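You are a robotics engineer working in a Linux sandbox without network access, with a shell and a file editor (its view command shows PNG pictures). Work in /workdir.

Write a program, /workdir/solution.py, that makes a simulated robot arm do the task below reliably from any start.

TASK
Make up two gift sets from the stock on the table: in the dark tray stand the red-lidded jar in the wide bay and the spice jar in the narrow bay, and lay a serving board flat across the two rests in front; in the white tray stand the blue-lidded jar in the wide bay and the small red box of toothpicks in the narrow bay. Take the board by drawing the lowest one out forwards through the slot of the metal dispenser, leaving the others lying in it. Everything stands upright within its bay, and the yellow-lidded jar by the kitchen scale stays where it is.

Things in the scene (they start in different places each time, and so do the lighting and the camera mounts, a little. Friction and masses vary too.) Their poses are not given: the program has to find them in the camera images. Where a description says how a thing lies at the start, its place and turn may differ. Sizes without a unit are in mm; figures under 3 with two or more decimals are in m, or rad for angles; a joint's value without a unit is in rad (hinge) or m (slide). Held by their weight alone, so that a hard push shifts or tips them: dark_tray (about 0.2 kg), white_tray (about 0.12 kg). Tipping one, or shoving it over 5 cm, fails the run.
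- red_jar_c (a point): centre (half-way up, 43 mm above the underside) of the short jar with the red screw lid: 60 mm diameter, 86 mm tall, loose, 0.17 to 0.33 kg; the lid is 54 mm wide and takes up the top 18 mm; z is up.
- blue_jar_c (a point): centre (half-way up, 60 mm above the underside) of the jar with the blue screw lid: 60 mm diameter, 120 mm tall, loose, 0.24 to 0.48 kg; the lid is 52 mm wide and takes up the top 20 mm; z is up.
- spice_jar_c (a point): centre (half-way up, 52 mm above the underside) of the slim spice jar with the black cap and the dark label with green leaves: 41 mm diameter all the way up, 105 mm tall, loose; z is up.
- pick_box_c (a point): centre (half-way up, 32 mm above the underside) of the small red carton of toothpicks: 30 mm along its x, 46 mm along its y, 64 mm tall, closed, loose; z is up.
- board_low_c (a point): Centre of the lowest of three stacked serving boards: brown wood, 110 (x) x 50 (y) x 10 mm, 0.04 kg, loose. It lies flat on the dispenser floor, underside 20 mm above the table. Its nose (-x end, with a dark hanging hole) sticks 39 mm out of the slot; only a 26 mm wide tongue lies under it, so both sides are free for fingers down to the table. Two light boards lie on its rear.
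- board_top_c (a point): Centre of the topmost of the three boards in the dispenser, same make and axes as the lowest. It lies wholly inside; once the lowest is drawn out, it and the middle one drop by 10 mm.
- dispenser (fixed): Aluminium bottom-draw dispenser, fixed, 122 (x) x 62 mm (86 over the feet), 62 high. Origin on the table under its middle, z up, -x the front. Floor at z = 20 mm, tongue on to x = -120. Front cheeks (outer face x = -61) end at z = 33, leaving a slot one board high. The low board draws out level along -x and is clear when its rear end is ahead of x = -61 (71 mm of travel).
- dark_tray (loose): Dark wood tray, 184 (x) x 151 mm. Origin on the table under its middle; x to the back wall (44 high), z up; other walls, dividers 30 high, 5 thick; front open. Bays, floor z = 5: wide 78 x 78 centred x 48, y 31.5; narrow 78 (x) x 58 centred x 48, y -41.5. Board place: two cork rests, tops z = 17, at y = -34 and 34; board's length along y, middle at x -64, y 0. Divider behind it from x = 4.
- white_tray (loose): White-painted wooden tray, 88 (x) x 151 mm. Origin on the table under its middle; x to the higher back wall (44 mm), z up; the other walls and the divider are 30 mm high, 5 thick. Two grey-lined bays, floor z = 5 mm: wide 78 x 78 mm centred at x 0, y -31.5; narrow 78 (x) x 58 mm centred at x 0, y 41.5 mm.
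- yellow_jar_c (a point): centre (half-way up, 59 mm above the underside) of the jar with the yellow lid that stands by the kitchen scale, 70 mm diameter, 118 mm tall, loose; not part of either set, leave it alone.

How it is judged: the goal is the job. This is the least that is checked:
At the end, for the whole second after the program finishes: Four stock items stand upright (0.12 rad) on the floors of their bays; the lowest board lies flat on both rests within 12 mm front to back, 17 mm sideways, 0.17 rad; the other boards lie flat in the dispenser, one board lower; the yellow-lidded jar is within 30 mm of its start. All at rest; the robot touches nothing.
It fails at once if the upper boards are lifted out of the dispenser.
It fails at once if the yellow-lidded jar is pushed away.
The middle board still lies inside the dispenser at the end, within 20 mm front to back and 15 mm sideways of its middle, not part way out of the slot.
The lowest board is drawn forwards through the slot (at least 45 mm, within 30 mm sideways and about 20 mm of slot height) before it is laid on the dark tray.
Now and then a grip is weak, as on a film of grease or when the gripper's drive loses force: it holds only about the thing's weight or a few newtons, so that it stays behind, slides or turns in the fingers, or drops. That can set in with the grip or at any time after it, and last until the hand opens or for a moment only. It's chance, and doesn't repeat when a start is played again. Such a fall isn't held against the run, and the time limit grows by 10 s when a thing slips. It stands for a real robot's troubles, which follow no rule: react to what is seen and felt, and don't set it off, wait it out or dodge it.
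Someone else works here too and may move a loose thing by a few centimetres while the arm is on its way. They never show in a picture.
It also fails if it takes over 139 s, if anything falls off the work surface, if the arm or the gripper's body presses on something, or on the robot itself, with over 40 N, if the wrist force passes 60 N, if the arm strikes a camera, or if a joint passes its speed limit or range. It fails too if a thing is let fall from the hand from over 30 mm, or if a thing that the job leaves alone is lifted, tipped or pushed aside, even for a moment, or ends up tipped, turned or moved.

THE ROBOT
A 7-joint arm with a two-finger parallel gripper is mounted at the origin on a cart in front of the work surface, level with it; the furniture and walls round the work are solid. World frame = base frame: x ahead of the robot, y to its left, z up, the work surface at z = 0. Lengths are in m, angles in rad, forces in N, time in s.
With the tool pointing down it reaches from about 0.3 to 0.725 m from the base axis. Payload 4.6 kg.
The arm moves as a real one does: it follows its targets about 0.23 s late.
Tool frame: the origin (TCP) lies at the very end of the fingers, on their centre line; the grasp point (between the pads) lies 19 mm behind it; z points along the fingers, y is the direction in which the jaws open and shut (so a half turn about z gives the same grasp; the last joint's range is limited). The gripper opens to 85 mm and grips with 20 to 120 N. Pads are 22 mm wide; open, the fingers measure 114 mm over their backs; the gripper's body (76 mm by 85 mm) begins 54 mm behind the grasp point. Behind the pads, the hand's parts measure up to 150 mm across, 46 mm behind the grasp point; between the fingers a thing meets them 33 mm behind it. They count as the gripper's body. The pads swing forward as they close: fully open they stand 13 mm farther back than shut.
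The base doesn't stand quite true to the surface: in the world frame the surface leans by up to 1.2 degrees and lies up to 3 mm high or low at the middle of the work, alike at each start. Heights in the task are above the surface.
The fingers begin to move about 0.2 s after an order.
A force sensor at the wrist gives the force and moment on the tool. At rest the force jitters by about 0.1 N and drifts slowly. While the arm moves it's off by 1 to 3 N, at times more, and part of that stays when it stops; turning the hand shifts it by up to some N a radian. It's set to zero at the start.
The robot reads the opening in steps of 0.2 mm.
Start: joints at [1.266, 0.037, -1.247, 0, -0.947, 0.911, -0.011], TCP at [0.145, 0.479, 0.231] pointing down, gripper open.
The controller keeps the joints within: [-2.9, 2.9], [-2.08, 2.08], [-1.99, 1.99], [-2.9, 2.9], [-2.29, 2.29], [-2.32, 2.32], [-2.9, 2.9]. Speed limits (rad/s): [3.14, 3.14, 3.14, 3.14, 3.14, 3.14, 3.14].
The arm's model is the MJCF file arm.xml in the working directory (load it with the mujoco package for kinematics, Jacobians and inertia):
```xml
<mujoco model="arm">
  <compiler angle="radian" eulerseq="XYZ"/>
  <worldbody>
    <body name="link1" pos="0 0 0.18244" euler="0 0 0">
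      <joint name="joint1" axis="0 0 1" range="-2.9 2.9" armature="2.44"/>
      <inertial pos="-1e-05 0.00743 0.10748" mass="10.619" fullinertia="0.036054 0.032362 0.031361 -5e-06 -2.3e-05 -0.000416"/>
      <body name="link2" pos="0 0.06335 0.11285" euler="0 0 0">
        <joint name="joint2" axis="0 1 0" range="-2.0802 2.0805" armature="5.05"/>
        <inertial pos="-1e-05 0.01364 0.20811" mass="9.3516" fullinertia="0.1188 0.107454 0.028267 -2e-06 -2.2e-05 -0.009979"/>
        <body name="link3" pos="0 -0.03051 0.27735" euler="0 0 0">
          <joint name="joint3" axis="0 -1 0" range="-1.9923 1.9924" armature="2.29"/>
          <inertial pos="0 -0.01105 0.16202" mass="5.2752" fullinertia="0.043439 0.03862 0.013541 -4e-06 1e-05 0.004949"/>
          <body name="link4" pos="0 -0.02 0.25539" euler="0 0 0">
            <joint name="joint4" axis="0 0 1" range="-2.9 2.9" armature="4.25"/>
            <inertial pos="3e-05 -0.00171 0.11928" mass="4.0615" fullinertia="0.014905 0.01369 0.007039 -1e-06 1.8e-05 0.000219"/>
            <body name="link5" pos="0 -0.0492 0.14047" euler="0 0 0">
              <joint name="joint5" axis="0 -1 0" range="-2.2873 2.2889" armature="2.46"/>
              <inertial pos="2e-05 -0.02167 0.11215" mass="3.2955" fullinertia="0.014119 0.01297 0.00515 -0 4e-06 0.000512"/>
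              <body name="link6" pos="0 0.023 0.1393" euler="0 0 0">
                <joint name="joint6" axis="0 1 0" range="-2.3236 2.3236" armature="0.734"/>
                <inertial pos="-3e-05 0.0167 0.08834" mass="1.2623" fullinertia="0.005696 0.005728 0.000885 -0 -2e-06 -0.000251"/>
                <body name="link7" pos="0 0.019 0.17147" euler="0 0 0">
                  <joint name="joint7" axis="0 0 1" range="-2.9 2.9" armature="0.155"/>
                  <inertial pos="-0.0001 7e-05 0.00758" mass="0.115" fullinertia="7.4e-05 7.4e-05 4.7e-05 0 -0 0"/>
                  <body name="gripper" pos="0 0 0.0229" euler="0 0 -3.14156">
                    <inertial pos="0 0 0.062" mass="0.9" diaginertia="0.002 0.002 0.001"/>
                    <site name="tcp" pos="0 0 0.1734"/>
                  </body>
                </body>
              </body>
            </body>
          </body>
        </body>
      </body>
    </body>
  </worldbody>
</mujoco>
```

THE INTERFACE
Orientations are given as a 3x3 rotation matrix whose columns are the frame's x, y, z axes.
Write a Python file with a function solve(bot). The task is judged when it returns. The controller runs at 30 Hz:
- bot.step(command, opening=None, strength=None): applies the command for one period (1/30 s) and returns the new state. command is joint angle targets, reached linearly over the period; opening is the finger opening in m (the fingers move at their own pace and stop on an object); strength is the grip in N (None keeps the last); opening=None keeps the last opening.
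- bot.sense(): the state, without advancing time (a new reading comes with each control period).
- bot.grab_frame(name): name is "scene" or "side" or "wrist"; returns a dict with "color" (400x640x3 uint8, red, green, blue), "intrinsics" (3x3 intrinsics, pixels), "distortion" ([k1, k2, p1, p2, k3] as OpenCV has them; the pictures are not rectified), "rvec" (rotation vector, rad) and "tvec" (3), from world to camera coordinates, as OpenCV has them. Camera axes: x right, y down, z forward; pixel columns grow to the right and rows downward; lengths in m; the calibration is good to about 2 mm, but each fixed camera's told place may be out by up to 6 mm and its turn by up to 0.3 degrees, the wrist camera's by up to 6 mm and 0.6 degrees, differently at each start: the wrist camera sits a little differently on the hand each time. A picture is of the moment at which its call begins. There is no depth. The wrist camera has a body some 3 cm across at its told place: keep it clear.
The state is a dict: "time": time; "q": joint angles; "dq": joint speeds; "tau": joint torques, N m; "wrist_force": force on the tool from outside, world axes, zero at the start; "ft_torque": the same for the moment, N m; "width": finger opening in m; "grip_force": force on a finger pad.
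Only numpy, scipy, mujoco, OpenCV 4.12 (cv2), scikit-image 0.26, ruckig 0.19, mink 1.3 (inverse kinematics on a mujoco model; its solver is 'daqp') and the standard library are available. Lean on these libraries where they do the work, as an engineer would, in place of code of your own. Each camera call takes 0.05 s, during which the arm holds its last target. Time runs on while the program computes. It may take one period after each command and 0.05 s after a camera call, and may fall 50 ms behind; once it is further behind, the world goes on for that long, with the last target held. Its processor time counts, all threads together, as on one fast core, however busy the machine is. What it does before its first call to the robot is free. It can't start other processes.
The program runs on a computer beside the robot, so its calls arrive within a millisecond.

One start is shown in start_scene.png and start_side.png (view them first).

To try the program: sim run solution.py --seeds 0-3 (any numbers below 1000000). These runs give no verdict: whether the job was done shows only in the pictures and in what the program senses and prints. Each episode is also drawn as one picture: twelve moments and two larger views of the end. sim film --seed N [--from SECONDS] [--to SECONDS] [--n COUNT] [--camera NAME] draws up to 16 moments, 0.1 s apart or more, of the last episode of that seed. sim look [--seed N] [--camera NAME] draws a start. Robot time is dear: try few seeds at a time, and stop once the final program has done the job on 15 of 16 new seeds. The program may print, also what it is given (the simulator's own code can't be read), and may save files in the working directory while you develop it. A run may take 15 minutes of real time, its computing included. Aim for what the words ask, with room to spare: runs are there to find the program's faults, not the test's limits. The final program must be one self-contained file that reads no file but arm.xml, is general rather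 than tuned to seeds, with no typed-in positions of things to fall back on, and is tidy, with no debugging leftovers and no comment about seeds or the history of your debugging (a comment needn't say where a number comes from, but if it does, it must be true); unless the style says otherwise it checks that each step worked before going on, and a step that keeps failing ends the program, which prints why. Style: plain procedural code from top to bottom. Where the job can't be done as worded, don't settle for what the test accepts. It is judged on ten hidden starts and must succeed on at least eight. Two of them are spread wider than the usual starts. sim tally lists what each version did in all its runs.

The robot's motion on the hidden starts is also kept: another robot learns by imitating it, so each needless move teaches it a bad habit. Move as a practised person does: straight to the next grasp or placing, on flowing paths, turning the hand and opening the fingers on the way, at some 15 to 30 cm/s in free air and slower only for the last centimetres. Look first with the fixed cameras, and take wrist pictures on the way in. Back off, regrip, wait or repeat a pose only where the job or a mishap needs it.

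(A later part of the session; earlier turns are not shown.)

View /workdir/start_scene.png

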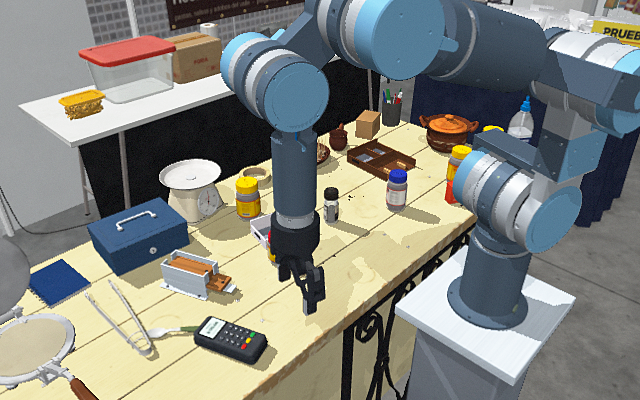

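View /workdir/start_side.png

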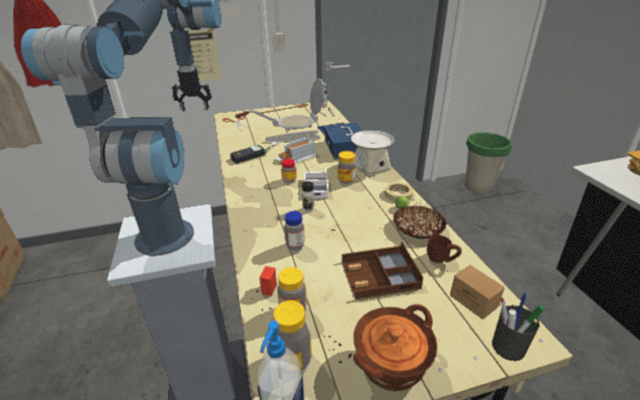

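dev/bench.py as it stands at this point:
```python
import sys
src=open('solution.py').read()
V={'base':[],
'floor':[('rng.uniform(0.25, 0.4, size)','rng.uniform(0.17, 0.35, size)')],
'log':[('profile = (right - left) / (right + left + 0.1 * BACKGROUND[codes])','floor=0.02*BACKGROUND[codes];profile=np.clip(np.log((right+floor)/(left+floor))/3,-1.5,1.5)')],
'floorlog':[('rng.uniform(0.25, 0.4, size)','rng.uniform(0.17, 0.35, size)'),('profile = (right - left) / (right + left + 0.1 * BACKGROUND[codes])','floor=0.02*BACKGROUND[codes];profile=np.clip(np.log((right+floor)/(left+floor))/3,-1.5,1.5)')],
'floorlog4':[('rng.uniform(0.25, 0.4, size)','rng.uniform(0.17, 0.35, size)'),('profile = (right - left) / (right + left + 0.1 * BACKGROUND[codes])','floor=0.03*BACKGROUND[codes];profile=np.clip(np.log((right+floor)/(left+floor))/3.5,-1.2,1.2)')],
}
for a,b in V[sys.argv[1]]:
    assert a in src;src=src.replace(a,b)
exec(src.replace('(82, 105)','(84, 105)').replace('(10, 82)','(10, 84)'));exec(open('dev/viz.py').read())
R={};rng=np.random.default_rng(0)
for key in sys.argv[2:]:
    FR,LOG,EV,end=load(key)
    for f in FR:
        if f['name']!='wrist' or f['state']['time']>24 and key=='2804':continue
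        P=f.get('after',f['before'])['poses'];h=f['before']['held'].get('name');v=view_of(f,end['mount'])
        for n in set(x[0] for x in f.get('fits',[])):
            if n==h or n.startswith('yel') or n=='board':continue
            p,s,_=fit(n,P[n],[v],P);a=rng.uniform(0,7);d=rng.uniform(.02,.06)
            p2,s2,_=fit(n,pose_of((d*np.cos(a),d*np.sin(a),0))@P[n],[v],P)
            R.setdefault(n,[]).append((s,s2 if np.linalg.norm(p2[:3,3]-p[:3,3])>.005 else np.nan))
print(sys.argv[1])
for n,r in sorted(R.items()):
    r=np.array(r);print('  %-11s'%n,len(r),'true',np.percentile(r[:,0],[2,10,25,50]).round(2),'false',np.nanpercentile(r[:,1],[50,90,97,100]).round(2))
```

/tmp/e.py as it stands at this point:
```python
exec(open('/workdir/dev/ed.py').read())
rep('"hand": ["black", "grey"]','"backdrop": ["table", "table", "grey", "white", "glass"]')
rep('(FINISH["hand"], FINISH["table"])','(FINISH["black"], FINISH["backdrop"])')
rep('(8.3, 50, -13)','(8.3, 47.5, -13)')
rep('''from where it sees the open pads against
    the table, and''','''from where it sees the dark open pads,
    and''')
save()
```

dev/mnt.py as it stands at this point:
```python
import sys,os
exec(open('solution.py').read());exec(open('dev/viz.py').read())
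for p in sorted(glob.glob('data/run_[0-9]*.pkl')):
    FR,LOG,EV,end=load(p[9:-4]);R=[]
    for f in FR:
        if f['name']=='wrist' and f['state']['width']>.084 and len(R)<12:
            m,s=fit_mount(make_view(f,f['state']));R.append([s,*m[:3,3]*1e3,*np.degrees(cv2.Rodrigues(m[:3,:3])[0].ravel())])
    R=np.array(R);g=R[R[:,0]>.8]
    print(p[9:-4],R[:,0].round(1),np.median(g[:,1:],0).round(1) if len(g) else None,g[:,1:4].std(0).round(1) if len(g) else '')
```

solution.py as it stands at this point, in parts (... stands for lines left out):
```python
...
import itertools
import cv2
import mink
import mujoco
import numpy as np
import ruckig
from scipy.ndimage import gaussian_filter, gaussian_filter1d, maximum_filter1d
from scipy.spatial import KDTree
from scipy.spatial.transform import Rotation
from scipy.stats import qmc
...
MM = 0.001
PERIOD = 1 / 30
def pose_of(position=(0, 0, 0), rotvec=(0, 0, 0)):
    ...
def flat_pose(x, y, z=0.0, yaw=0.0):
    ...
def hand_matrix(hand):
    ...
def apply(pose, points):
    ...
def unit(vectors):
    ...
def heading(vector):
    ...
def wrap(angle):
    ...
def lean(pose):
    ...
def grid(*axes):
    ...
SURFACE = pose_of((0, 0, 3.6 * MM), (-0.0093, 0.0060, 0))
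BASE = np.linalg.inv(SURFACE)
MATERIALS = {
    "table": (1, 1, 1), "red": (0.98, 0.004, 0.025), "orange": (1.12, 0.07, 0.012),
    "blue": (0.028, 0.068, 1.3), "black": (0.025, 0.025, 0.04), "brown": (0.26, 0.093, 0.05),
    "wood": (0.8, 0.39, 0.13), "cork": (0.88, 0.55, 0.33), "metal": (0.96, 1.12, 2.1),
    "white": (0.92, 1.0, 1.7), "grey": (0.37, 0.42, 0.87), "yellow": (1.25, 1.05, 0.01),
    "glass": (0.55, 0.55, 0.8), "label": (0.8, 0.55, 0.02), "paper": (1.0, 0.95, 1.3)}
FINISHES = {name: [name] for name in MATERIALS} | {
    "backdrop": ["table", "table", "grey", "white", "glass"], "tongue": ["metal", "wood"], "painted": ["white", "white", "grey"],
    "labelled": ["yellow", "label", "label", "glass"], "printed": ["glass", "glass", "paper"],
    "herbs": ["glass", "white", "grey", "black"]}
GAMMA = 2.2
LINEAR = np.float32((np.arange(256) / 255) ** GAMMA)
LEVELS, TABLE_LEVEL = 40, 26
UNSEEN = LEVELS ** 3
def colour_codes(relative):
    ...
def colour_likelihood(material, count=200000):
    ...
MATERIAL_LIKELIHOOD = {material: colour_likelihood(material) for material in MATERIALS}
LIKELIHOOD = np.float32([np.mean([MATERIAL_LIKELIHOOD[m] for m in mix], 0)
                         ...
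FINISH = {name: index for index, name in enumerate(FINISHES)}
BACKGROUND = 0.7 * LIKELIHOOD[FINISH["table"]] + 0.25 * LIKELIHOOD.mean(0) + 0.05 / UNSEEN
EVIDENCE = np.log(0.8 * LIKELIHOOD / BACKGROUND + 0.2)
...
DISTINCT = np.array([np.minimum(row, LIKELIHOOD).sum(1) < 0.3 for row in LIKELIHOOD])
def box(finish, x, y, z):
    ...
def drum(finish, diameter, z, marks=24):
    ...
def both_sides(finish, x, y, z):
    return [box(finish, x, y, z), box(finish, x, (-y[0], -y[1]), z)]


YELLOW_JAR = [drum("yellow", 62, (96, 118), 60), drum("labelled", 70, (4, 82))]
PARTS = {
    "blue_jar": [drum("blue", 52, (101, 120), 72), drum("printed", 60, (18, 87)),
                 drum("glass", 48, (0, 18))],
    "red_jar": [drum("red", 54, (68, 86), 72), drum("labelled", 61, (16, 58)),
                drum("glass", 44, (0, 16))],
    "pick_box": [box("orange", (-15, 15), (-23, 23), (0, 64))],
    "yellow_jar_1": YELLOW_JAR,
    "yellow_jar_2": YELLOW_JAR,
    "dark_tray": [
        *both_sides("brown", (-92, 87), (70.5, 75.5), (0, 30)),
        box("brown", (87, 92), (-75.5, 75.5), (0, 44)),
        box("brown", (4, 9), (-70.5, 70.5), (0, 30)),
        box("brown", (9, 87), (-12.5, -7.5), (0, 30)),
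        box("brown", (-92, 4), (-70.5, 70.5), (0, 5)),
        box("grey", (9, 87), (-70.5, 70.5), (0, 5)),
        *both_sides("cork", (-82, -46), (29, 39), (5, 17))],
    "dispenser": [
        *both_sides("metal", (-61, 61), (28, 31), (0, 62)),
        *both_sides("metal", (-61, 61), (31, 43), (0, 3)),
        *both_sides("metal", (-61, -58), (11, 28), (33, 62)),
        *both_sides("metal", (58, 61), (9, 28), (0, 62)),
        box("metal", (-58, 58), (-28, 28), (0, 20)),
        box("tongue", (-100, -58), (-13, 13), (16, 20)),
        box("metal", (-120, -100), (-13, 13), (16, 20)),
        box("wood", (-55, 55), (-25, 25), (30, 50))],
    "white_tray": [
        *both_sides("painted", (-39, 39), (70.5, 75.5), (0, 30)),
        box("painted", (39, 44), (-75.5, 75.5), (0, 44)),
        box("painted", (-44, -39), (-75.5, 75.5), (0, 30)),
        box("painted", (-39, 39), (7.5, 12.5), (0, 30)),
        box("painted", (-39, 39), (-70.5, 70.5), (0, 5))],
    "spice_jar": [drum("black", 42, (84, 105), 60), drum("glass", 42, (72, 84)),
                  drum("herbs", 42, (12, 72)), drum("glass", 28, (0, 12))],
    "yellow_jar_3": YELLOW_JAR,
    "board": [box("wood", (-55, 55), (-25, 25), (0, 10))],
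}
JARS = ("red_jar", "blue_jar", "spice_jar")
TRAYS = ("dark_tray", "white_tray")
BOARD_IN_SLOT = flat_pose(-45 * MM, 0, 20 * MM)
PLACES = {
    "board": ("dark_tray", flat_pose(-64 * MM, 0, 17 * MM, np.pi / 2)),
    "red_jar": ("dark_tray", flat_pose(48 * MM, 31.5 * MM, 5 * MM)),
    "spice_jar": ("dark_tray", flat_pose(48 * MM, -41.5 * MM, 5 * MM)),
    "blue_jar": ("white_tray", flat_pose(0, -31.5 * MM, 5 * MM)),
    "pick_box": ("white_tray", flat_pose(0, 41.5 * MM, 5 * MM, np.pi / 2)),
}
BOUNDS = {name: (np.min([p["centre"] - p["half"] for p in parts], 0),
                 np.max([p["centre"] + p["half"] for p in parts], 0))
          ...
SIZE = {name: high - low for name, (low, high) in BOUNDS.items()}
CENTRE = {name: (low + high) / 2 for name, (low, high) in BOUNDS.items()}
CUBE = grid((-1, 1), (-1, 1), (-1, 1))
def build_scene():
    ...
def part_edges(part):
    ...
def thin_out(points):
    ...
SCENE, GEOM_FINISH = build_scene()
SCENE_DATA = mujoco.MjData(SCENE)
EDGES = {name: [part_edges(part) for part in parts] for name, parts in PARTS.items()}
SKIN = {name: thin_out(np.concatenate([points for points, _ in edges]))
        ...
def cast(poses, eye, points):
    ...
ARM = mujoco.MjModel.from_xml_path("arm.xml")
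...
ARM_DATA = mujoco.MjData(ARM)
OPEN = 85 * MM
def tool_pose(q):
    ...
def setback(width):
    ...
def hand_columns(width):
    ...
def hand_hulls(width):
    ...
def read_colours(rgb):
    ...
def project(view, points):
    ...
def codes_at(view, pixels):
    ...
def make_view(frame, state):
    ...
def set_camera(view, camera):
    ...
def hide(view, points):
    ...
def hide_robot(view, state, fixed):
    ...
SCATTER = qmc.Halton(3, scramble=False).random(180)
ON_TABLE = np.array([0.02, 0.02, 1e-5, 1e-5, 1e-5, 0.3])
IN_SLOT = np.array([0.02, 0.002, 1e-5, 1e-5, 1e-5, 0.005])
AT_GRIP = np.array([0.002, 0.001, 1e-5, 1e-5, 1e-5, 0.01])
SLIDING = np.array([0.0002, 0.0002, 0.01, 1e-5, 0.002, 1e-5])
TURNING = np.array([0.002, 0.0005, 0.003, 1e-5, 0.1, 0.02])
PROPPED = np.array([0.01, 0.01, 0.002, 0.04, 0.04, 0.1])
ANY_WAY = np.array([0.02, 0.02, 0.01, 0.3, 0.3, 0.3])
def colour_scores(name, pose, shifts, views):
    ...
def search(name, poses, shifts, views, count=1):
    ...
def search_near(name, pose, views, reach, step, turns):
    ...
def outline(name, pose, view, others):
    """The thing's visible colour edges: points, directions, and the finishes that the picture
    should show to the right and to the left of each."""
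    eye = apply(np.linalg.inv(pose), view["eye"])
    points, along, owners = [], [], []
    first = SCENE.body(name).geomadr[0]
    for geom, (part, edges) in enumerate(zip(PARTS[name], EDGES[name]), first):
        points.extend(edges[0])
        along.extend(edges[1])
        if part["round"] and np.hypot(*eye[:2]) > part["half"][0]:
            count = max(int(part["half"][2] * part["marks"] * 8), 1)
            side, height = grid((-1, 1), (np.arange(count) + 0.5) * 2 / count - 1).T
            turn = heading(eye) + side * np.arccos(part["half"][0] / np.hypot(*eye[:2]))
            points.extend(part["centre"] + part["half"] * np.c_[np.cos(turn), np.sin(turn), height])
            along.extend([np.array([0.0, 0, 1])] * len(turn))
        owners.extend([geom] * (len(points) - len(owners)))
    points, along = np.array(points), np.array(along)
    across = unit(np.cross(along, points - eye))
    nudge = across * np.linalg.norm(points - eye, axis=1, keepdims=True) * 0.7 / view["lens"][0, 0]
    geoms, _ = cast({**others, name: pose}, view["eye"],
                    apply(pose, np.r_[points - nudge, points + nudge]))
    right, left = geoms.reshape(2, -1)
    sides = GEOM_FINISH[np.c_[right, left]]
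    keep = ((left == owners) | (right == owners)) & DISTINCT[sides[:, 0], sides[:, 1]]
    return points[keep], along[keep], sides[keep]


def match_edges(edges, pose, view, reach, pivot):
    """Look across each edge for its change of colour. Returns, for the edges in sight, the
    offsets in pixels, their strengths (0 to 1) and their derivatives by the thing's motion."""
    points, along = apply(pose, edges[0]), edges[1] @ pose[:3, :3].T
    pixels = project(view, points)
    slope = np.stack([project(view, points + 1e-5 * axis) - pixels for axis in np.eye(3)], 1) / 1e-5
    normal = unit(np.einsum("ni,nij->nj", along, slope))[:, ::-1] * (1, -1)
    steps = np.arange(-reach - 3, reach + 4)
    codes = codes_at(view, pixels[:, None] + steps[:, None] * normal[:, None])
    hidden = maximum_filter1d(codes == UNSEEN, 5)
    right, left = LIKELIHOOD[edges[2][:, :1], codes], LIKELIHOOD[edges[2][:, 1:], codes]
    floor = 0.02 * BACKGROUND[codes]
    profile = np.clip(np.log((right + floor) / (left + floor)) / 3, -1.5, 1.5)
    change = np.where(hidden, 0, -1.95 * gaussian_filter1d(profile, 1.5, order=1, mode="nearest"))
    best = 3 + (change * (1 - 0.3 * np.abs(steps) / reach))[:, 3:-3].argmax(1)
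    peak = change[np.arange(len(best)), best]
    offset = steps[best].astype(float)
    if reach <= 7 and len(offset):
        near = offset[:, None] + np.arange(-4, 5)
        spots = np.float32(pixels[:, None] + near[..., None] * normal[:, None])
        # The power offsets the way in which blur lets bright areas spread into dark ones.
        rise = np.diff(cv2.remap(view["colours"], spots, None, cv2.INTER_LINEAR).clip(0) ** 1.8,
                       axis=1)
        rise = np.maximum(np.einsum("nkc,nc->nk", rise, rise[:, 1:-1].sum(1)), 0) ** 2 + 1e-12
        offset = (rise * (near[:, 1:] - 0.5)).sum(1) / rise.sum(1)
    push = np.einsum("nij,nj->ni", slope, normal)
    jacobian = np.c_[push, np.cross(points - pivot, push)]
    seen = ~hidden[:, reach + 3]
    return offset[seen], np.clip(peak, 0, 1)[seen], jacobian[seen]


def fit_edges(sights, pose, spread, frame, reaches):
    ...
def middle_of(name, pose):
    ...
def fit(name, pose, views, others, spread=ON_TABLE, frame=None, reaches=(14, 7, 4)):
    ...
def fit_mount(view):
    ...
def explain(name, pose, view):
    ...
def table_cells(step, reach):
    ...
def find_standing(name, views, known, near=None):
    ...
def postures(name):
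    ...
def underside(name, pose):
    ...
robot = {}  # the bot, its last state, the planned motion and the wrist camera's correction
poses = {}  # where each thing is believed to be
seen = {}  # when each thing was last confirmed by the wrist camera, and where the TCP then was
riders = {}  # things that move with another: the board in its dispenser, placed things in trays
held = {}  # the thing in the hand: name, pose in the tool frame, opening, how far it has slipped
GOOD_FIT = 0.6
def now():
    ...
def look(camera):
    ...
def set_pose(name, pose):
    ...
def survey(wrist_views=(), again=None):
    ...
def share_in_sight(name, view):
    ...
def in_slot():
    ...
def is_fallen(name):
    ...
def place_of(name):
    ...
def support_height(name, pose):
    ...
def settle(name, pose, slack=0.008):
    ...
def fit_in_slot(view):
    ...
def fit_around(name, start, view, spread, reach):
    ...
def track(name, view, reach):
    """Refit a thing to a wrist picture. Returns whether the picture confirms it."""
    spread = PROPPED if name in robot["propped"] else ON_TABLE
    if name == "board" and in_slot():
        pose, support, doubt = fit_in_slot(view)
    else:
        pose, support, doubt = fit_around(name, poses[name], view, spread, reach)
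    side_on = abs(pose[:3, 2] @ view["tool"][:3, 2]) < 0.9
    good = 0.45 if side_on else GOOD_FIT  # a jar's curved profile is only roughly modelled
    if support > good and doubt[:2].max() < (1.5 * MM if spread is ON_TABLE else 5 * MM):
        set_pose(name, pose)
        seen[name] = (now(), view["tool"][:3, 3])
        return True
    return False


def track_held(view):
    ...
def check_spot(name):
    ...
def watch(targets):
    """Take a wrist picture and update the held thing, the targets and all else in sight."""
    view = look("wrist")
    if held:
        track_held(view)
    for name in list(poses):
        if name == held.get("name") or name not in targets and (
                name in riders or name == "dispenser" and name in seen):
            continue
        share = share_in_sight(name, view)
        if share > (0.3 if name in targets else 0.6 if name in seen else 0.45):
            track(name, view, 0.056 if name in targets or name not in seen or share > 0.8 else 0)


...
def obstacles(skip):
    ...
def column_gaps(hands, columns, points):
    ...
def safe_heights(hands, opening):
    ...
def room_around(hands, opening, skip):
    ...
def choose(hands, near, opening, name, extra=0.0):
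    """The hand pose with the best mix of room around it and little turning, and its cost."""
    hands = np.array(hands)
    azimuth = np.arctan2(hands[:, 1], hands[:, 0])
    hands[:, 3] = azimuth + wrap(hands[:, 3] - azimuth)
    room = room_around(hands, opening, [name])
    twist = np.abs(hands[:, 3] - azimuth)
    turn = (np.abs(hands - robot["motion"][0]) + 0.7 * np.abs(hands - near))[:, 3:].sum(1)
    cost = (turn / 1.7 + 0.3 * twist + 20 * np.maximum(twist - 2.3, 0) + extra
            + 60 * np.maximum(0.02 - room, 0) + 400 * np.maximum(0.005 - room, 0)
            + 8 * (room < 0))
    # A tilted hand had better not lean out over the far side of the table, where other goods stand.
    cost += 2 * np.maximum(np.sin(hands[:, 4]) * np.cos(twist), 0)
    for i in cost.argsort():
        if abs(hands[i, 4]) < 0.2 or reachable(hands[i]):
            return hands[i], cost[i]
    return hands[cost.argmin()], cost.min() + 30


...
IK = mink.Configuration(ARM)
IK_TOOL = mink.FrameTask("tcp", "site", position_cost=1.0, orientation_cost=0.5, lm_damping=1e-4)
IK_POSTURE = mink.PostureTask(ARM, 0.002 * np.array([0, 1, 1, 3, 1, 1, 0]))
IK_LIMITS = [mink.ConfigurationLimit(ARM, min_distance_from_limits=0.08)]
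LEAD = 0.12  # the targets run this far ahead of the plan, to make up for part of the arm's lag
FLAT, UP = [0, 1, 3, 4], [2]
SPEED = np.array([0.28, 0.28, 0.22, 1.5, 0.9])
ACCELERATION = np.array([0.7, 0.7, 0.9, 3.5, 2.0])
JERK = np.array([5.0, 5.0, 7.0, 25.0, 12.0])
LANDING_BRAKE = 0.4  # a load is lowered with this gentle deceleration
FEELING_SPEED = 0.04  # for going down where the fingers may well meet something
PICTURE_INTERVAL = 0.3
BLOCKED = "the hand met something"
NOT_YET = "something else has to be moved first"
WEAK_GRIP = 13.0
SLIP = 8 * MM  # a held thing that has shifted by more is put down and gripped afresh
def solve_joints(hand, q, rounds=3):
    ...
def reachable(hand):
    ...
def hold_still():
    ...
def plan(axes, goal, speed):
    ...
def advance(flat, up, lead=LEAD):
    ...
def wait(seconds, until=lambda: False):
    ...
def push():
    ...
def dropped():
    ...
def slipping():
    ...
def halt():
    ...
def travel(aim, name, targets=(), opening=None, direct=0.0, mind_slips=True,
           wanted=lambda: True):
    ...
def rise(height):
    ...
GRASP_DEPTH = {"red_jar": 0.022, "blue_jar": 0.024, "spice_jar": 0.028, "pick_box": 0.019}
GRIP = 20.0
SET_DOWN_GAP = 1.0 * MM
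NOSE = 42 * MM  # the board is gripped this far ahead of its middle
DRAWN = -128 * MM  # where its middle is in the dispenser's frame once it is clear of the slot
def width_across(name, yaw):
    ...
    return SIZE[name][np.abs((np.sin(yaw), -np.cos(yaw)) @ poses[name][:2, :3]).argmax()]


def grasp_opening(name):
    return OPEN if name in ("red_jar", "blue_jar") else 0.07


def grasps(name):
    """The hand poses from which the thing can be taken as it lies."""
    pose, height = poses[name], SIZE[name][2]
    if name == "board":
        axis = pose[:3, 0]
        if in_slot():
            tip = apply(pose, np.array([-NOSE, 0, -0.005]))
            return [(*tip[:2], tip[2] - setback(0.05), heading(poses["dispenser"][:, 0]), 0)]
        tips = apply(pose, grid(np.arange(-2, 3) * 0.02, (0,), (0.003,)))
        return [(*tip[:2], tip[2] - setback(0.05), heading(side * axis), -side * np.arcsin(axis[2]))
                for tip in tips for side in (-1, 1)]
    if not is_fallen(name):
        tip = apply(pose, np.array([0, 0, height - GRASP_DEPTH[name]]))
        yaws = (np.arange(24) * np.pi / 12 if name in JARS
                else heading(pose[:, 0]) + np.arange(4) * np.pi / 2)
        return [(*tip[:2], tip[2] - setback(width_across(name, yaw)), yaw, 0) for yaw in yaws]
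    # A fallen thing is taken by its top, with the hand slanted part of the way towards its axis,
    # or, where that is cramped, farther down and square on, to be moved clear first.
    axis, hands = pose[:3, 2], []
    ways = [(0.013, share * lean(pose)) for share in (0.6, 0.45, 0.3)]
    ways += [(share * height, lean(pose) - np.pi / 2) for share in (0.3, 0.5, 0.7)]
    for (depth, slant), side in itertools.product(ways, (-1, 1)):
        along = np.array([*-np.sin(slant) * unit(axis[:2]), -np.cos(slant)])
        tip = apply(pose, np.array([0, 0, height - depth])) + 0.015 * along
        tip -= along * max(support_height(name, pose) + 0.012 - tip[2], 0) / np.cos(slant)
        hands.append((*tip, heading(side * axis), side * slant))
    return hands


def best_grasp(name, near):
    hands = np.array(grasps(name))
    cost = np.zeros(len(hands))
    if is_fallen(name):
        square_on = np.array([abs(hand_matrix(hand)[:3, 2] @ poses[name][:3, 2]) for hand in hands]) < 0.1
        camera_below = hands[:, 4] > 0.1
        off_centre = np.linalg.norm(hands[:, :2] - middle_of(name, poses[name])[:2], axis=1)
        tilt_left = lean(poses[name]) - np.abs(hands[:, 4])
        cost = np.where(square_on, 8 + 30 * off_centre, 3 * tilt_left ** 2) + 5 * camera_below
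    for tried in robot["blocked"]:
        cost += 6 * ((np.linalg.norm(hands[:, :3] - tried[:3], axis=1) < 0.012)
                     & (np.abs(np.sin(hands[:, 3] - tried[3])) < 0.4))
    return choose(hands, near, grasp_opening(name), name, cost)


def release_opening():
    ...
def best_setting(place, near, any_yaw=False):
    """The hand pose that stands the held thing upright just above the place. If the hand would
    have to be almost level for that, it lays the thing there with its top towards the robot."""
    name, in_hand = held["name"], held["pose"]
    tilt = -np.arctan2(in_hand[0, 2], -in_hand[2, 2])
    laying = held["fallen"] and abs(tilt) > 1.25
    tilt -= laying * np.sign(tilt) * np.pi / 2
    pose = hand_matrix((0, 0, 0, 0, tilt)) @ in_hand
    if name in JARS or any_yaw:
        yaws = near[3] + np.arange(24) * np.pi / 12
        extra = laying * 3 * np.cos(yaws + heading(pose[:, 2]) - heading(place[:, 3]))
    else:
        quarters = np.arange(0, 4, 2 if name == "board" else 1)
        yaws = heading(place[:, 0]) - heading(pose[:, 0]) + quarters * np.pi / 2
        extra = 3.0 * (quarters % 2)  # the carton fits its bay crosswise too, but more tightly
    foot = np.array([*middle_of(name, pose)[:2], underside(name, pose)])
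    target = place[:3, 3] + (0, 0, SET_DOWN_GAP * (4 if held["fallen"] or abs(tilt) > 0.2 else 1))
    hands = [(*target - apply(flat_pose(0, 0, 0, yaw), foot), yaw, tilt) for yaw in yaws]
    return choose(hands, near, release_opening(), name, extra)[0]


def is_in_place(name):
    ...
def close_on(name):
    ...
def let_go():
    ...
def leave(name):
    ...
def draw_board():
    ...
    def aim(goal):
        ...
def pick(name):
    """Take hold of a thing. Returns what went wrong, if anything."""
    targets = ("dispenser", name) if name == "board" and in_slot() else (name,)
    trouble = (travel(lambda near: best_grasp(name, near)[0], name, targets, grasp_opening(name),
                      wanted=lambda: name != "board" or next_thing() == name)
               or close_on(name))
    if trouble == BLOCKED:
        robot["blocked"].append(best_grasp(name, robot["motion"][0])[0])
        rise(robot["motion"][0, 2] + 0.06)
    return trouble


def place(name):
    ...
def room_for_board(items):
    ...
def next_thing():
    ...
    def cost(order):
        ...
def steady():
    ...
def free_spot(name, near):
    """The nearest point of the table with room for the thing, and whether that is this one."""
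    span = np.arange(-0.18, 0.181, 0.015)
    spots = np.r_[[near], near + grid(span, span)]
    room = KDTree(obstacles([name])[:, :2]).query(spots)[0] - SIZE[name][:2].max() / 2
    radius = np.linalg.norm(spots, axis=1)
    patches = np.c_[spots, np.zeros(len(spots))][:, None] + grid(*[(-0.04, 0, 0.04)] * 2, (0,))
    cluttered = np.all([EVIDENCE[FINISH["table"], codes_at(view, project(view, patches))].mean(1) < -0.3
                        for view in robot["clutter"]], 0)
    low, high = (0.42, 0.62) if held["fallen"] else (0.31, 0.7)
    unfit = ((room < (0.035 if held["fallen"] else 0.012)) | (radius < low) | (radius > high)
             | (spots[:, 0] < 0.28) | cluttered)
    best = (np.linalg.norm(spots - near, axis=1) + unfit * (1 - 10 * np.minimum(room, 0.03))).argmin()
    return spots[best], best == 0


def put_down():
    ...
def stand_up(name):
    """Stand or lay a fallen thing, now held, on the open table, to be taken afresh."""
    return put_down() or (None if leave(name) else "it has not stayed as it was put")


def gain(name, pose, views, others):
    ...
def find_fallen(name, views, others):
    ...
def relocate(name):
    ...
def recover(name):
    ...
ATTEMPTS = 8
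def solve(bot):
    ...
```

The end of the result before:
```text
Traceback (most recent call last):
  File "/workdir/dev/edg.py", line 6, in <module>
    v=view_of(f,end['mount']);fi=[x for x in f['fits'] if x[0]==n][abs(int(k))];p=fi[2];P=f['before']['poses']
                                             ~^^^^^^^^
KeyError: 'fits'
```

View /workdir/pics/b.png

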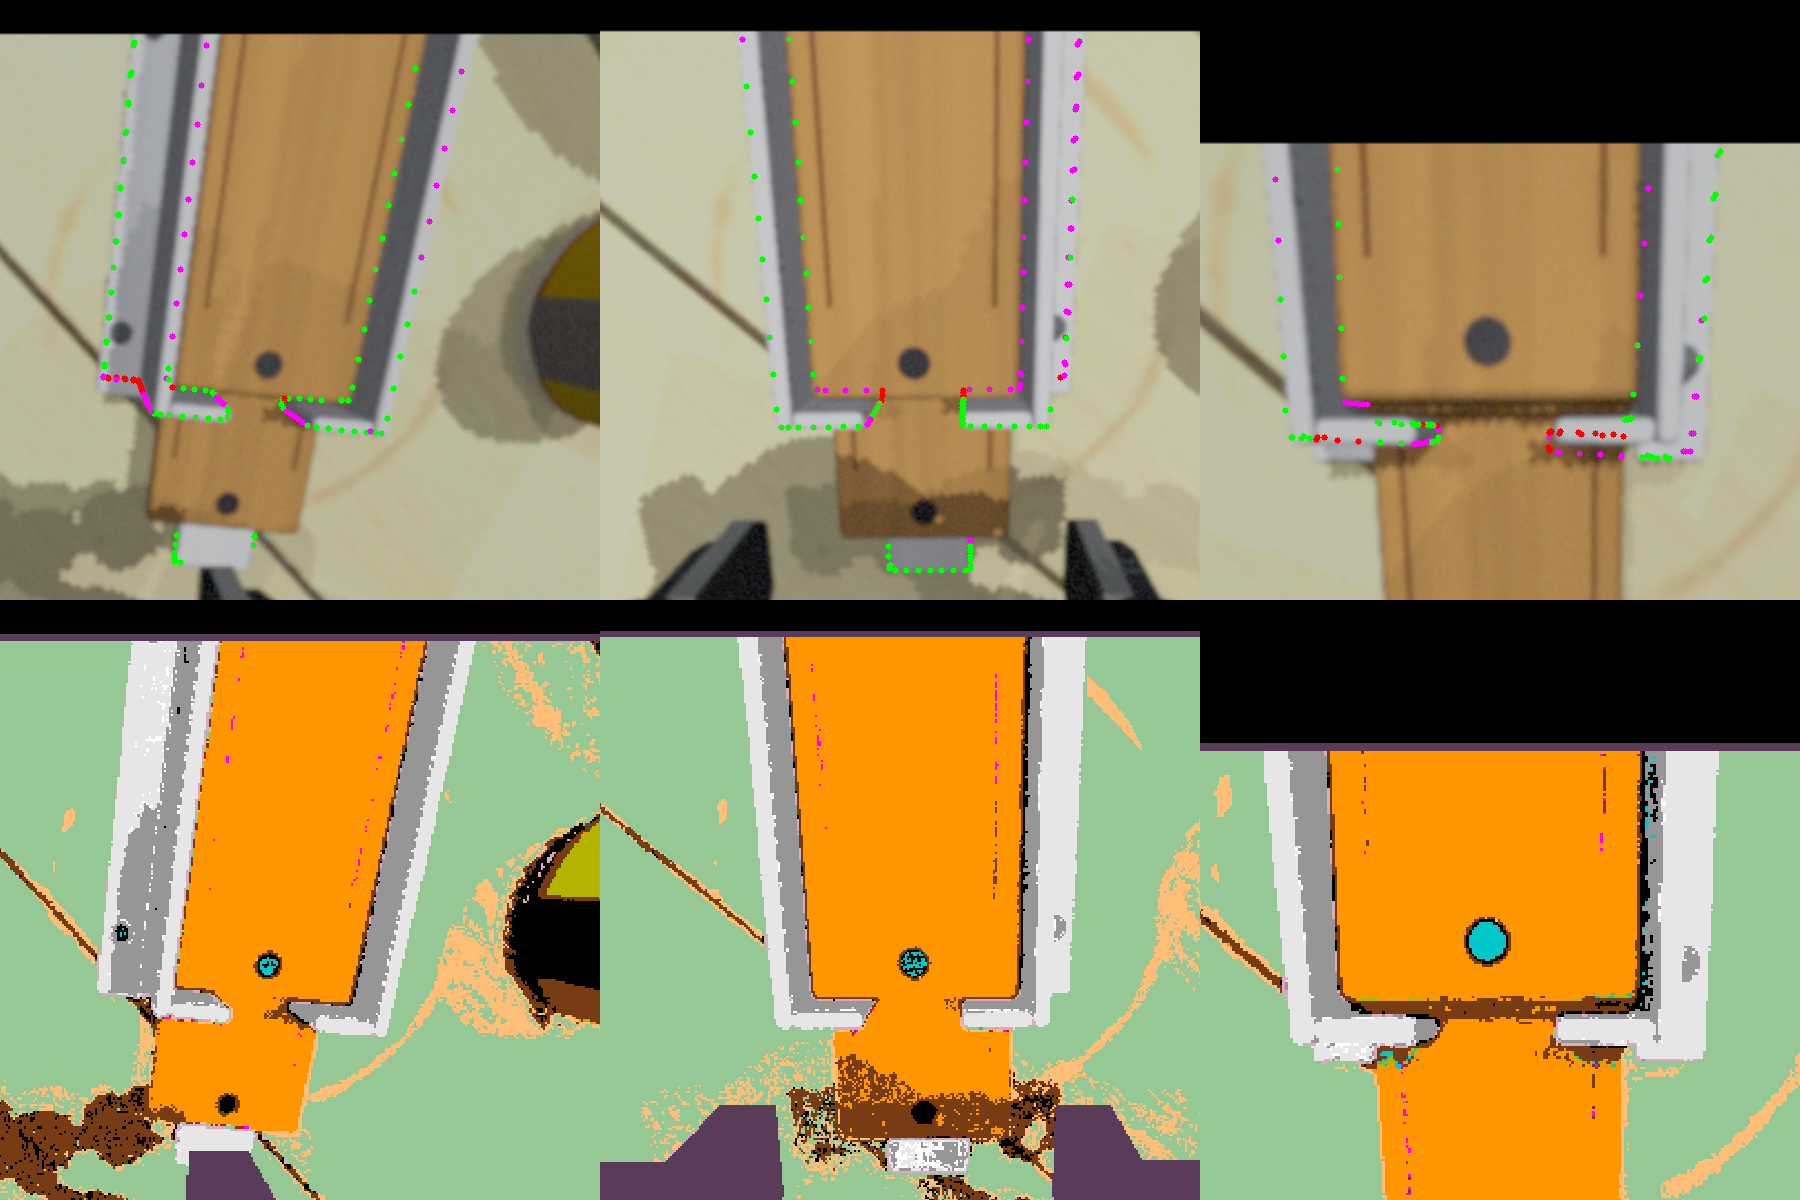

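```bash
cd /workdir && cat > dev/bench.py <<'E'
import sys
src=open('solution.py').read()
A='''        offset = (rise * (near[:, 1:] - 0.5)).sum(1) / rise.sum(1)
'''
def B(l):return '''        sharp = (rise * (near[:, 1:] - 0.5)).sum(1) / rise.sum(1)
        around = np.take_along_axis(change, best[:, None] + (-1, 0, 1), 1).clip(1e-6) ** 4
        offset += around @ (-1, 0, 1) / around.sum(1)
        offset = np.where(np.abs(sharp - offset) < %s, sharp, offset)
'''%l
L=[('''box("wood", (-55, 55), (-25, 25), (30, 50))''','''dict(box("wood", (-55, 55), (-25, 25), (30, 50)), loose=True)'''),('''        points.extend(edges[0])
''','''        if part.get("loose"):
            continue
        points.extend(edges[0])
''')]
V={'base':[],'b15':[(A,B(1.5))]+L,'b10':[(A,B(1.0))]+L,'b0':[(A,B(0))]+L}
for a,b in V[sys.argv[1]]:
    assert a in src,a;src=src.replace(a,b)
exec(src);exec(open('dev/viz.py').read())
R={};S={};rng=np.random.default_rng(0)
for key in sys.argv[2:]:
    FR,LOG,EV,end=load(key);Q={}
    for f in FR:
        if f['name']!='wrist':continue
        P=f.get('after',f['before'])['poses'];h=f['before']['held'].get('name');v=view_of(f,end['mount'])
        for n in sorted(set(x[0] for x in f.get('fits',[]))):
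            if n==h or n.startswith('yel') or n=='board' or max(x[3] for x in f['fits'] if x[0]==n)<.4:continue
            p,s,dd=fit(n,P[n],[v],P);a=rng.uniform(0,7);d=rng.uniform(.02,.06)
            p2,s2,_=fit(n,pose_of((d*np.cos(a),d*np.sin(a),0))@P[n],[v],P)
            R.setdefault(n,[]).append((s,s2 if np.linalg.norm(p2[:3,3]-p[:3,3])>.005 else np.nan))
            if s>.5:Q.setdefault(n,[]).append(xyy(p)[[0,1,3]])
    for n,q in Q.items():
        d=np.abs(np.array(q)-np.median(q,0));S.setdefault(n,[]).extend(d[d[:,:2].max(1)<10])
print(sys.argv[1])
for n,r in sorted(R.items()):
    r=np.array(r);print('  %-11s'%n,len(r),'true',np.percentile(r[:,0],[2,10,25,50]).round(2),'false',np.nanpercentile(r[:,1],[50,90,97,100]).round(2),'dev',np.percentile(S[n],[50,90],axis=0).round(1).ravel())
E
rm /tmp/b_*; for v in base b15 b10 b0; do OMP_NUM_THREADS=1 python dev/bench.py $v 2531 0217 4146 9884 6941 5700 1693 9282 3691 8959 > /tmp/b_$v & done; wait; cat /tmp/b_*
```

```text
b0
  blue_jar    71 true [0.38 0.78 0.84 0.9 ] false [0.07 0.23 0.42 0.44] dev [ 0.5  0.5  3.9  1.5  3.6 16.6]
  dark_tray   189 true [0.58 0.71 0.81 0.9 ] false [0.19 0.37 0.42 0.54] dev [0.6 0.7 0.1 1.8 2.  0.3]
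  dispenser   78 true [0.4  0.43 0.48 0.67] false [0.15 0.29 0.37 0.67] dev [0.4 0.7 0.3 1.4 2.5 1. ]
  pick_box    95 true [0.14 0.92 0.97 1.  ] false [0.11 0.37 0.55 0.69] dev [0.7 1.  0.5 2.1 5.6 1.8]
  red_jar     58 true [0.58 0.82 0.89 0.92] false [0.08 0.18 0.35 0.8 ] dev [0.4 0.7 3.  1.9 2.6 9. ]
  spice_jar   87 true [0.62 0.68 0.76 0.83] false [0.09 0.3  0.41 0.5 ] dev [ 0.7  0.8  1.2  2.1  3.1 10.8]
  white_tray  127 true [0.81 0.94 0.96 0.98] false [0.21 0.46 0.54 0.62] dev [0.9 0.8 0.1 2.5 2.1 0.4]
b10
  blue_jar    71 true [0.45 0.77 0.84 0.9 ] false [0.08 0.21 0.35 0.41] dev [ 0.4  0.5  4.   1.5  3.6 17.5]
  dark_tray   189 true [0.59 0.71 0.82 0.9 ] false [0.19 0.37 0.43 0.52] dev [0.7 0.7 0.1 1.9 2.1 0.3]
  dispenser   78 true [0.42 0.47 0.51 0.7 ] false [0.16 0.3  0.38 0.64] dev [0.3 0.8 0.3 1.3 2.6 3.3]
  pick_box    95 true [0.14 0.91 0.98 1.  ] false [0.11 0.36 0.51 0.72] dev [0.7 0.8 0.3 2.  5.4 2.2]
  red_jar     58 true [0.65 0.83 0.89 0.93] false [0.08 0.17 0.3  0.76] dev [0.5 0.7 2.8 1.7 2.6 8.4]
  spice_jar   87 true [0.54 0.7  0.78 0.85] false [0.07 0.32 0.41 0.6 ] dev [ 0.7  0.6  0.8  2.   3.  10.5]
  white_tray  127 true [0.86 0.92 0.96 0.98] false [0.21 0.44 0.56 0.65] dev [0.8 0.7 0.1 2.7 2.2 0.3]
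b15
  blue_jar    71 true [0.4  0.75 0.83 0.89] false [0.08 0.2  0.37 0.45] dev [ 0.3  0.6  4.8  1.5  3.7 16.5]
  dark_tray   189 true [0.58 0.71 0.83 0.9 ] false [0.19 0.38 0.43 0.52] dev [0.7 0.7 0.1 1.8 2.  0.3]
  dispenser   78 true [0.45 0.48 0.51 0.71] false [0.16 0.29 0.36 0.64] dev [0.5 0.9 0.2 1.3 2.5 1.9]
  pick_box    95 true [0.12 0.89 0.97 1.  ] false [0.1  0.33 0.52 0.81] dev [0.6 0.8 0.3 2.  5.2 1.7]
  red_jar     58 true [0.67 0.82 0.88 0.93] false [0.08 0.15 0.32 0.86] dev [0.5 0.5 3.7 1.6 2.2 9.2]
  spice_jar   87 true [0.62 0.75 0.82 0.87] false [0.08 0.33 0.4  0.5 ] dev [0.6 0.6 1.1 1.8 2.9 8.6]
  white_tray  127 true [0.87 0.93 0.95 0.98] false [0.22 0.46 0.52 0.67] dev [0.7 0.5 0.1 2.5 2.  0.4]
base
  blue_jar    71 true [0.45 0.75 0.8  0.86] false [0.07 0.21 0.35 0.5 ] dev [ 0.3  0.6  4.2  1.8  3.9 19.4]
  dark_tray   189 true [0.58 0.73 0.85 0.91] false [0.19 0.37 0.43 0.54] dev [0.7 0.6 0.1 1.8 1.8 0.4]
  dispenser   78 true [0.48 0.51 0.54 0.69] false [0.14 0.28 0.36 0.63] dev [0.2 0.6 0.2 1.2 2.6 3. ]
  pick_box    95 true [0.   0.82 0.93 0.96] false [0.1  0.32 0.5  0.84] dev [0.6 0.8 0.3 1.9 5.  1.2]
  red_jar     58 true [0.63 0.78 0.81 0.87] false [0.08 0.17 0.26 0.91] dev [ 0.5  0.5  3.3  1.7  1.9 12.1]
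  spice_jar   87 true [0.6  0.72 0.85 0.89] false [0.08 0.32 0.38 0.5 ] dev [0.6 0.6 1.  1.8 3.4 8.4]
  white_tray  127 true [0.73 0.84 0.9  0.94] false [0.21 0.46 0.53 0.66] dev [0.6 0.5 0.1 2.1 2.1 0.4]
```

```bash
cd /workdir && cat > /tmp/e.py <<'E'
exec(open('/workdir/dev/ed.py').read())
sub('''    offset = steps[best].astype(float)
''','''    push = np.einsum''','''    around = np.take_along_axis(change, best[:, None] + (-1, 0, 1), 1).clip(1e-6) ** 4
    offset = steps[best] + around @ (-1, 0, 1) / around.sum(1)
    if reach <= 7 and len(offset):
        near = steps[best, None] + np.arange(-4, 5)
        spots = np.float32(pixels[:, None] + near[..., None] * normal[:, None])
        # The power offsets the way in which blur lets bright areas spread into dark ones.
        light = cv2.remap(view["colours"], spots, None, cv2.INTER_LINEAR).clip(0) ** 1.8
        rise = np.diff(light, axis=1)
        rise = np.maximum(np.einsum("nkc,nc->nk", rise, rise[:, 1:-1].sum(1)), 0) ** 2 + 1e-12
        sharp = (rise * (near[:, 1:] - 0.5)).sum(1) / rise.sum(1)
        offset = np.where(np.abs(sharp - offset) < 1.5, sharp, offset)
''')
rep('''box("wood", (-55, 55), (-25, 25), (30, 50))''','''dict(box("wood", (-55, 55), (-25, 25), (30, 50)), loose=True)''')
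rep('''        points.extend(edges[0])
''','''        if part.get("loose"):
            continue
        points.extend(edges[0])
''')
rep('''    good = 0.45 if side_on else GOOD_FIT  # a jar's curved profile is only roughly modelled
''','''    # A jar's curved profile and the dispenser's small parts are only roughly modelled.
    good = 0.45 if side_on or name == "dispenser" else GOOD_FIT
''')
rep('''    targets = ("dispenser", name) if name == "board" and in_slot() else (name,)
''','''    first_visit = name == "board" and in_slot() and "dispenser_visited" not in robot
    targets = ("dispenser", name) if first_visit else (name,)
''')
rep('''    if trouble == BLOCKED:
''','''    if first_visit and held:
        robot["dispenser_visited"] = True
    if trouble == BLOCKED:
''')
rep('0.6 if name in seen else 0.45','0.6 if name in seen else 0.3')
rep('''(0.3 if name in targets else 0.6 if name in seen else 0.3)''','''(0.6 if name in seen and name not in targets else 0.3)''')
# laying
sub('''    # A fallen thing is taken''','def best_grasp','''    return fallen_grasps(name, pose)


''')
rep('''def grasps(name):''','''def fallen_grasps(name, pose):
    """A fallen thing is taken by its top, with the hand slanted part of the way towards its axis,
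    or, where that is cramped, farther down and square on, to be moved clear first."""
    axis, height, hands = pose[:3, 2], SIZE[name][2], []
    floor = support_height(name, pose)
    ways = [(0.013, share * lean(pose)) for share in (0.45, 0.6, 0.3)]
    ways += [(share * height, lean(pose) - np.pi / 2) for share in (0.3, 0.5, 0.7)]
    for (depth, slant), side in itertools.product(ways, (-1, 1)):
        along = np.array([*-np.sin(slant) * unit(axis[:2]), -np.cos(slant)])
        tip = apply(pose, np.array([0, 0, height - depth])) + 0.015 * along
        tip -= along * max(floor + 0.012 - tip[2], 0) / np.cos(slant)
        hands.append((*tip, heading(side * axis), side * slant))
    return hands


def grasps(name):''')
rep('''    hands = [(*target - apply(flat_pose(0, 0, 0, yaw), foot), yaw, tilt) for yaw in yaws]
''','''    hands = [(*target - apply(flat_pose(0, 0, 0, yaw), foot), yaw, tilt) for yaw in yaws]
    if laying:
        regrips = [fallen_grasps(name, hand_matrix(hand) @ in_hand)[0] for hand in hands]
        extra += 10 * (room_around(regrips, grasp_opening(name), [name]) < 0.008)
''')
sub('''    best = (np.linalg.norm(spots - near''','''    return spots[best]''','''    cramp = (0.07 - np.minimum(room, 0.07)) * (unfit | held["fallen"])
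    best = (np.linalg.norm(spots - near, axis=1) + 5 * cramp + unfit).argmin()
''')
rep('''    return put_down() or (None if leave(name) else "it has not stayed as it was put")''','''    trouble = put_down() or (None if leave(name) else "it has not stayed as it was put")
    return trouble or ("it had to be moved clear first" if is_fallen(name) else None)''')
rep('''8 + 30 * off_centre''','''11 + 30 * off_centre''')
rep('''+ 8 * (room < 0))''','''+ 12 * (room < 0))''')
save()
E
python /tmp/e.py
cat > dev/disp.py <<'E'
import sys
exec(open('solution.py').read());exec(open('dev/viz.py').read())
for p in sorted(glob.glob('data/run_[0-9]*.pkl')):
    FR,LOG,EV,end=load(p[9:-4]);o=[]
    for f in FR:
        if f['before']['held'].get('name')=='board':break
        if any(x[0]=='dispenser' for x in f.get('fits',[])):
            v=view_of(f,end['mount']);P=f['after']['poses'];q,s,d=fit('dispenser',P['dispenser'],[v],P);o.append('%.2f(%.1f)'%(s,xyy(q)[3]))
    print(p[9:-4],*o[-6:])
E
python dev/disp.py
```

```text
0191 0.89(22.1)
0217 0.89(27.9) 0.89(27.8) 0.87(27.8) 0.60(27.7) 0.83(27.6)
1211 0.85(26.2) 0.68(25.0) 0.69(24.8) 0.66(24.7)
1308 0.67(30.0) 0.94(29.3) 0.82(29.4) 0.78(29.0) 0.80(29.2) 0.76(29.0)
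1693 0.81(27.3) 0.85(26.9) 0.77(26.5) 0.71(27.1)
1755 0.78(32.9) 0.75(32.9) 0.77(32.6) 0.50(32.5) 0.87(31.8) 0.87(31.6)
2181 0.82(32.9) 0.83(33.0) 0.87(32.8) 0.70(32.7) 0.78(32.6)
2271 0.74(21.1) 0.75(20.2) 0.75(20.0) 0.87(19.9)
2531 0.72(41.9) 0.79(41.2) 0.67(41.6) 0.78(41.0)
2804 0.83(30.2) 0.79(29.9) 0.73(30.0) 0.94(29.1)
3691 0.71(22.0) 0.79(21.4) 0.68(22.0) 0.91(21.2)
4146 0.81(30.6) 0.57(30.2) 0.59(30.8) 0.79(30.6)
4706 0.78(39.9) 0.83(39.2) 0.79(39.0) 0.84(39.2) 0.93(38.9) 0.86(38.5)
5414 0.79(30.2) 0.80(30.0) 0.74(30.1) 0.87(29.2)
5482 0.82(35.3) 0.76(34.7) 0.78(34.9) 0.54(35.4) 0.75(34.7) 0.77(34.8)
5554 0.77(20.5) 0.83(20.5) 0.80(20.5) 0.76(19.4) 0.64(19.9) 0.84(19.2)
5603 0.81(28.1) 0.79(28.0) 0.80(27.5) 0.67(27.8) 0.81(27.0)
5700 0.85(28.8) 0.87(28.4) 0.73(28.2) 0.54(28.9) 0.82(28.8) 0.90(28.3)
5886 0.87(21.3) 0.88(21.5) 0.87(21.4) 0.69(22.0) 0.90(21.4)
6941 0.85(40.9) 0.57(35.7) 0.59(39.3) 0.74(39.2)
8520 0.82(29.8) 0.79(29.8) 0.75(30.2) 0.92(29.3)
8692 0.85(24.1) 0.83(24.0) 0.78(24.0) 0.60(23.6) 0.83(23.6)
8959 0.83(23.6) 0.86(24.0) 0.79(24.0) 0.74(23.2) 0.76(24.1) 0.81(22.9)
9282 0.76(43.0) 0.84(42.6) 0.71(42.8) 0.91(42.1) 0.97(42.2) 0.83(42.0)
9733 0.87(35.0) 0.78(34.2) 0.79(33.5)
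9884 0.84(21.9) 0.82(22.1) 0.77(20.9) 0.65(21.3) 0.92(21.1)
```

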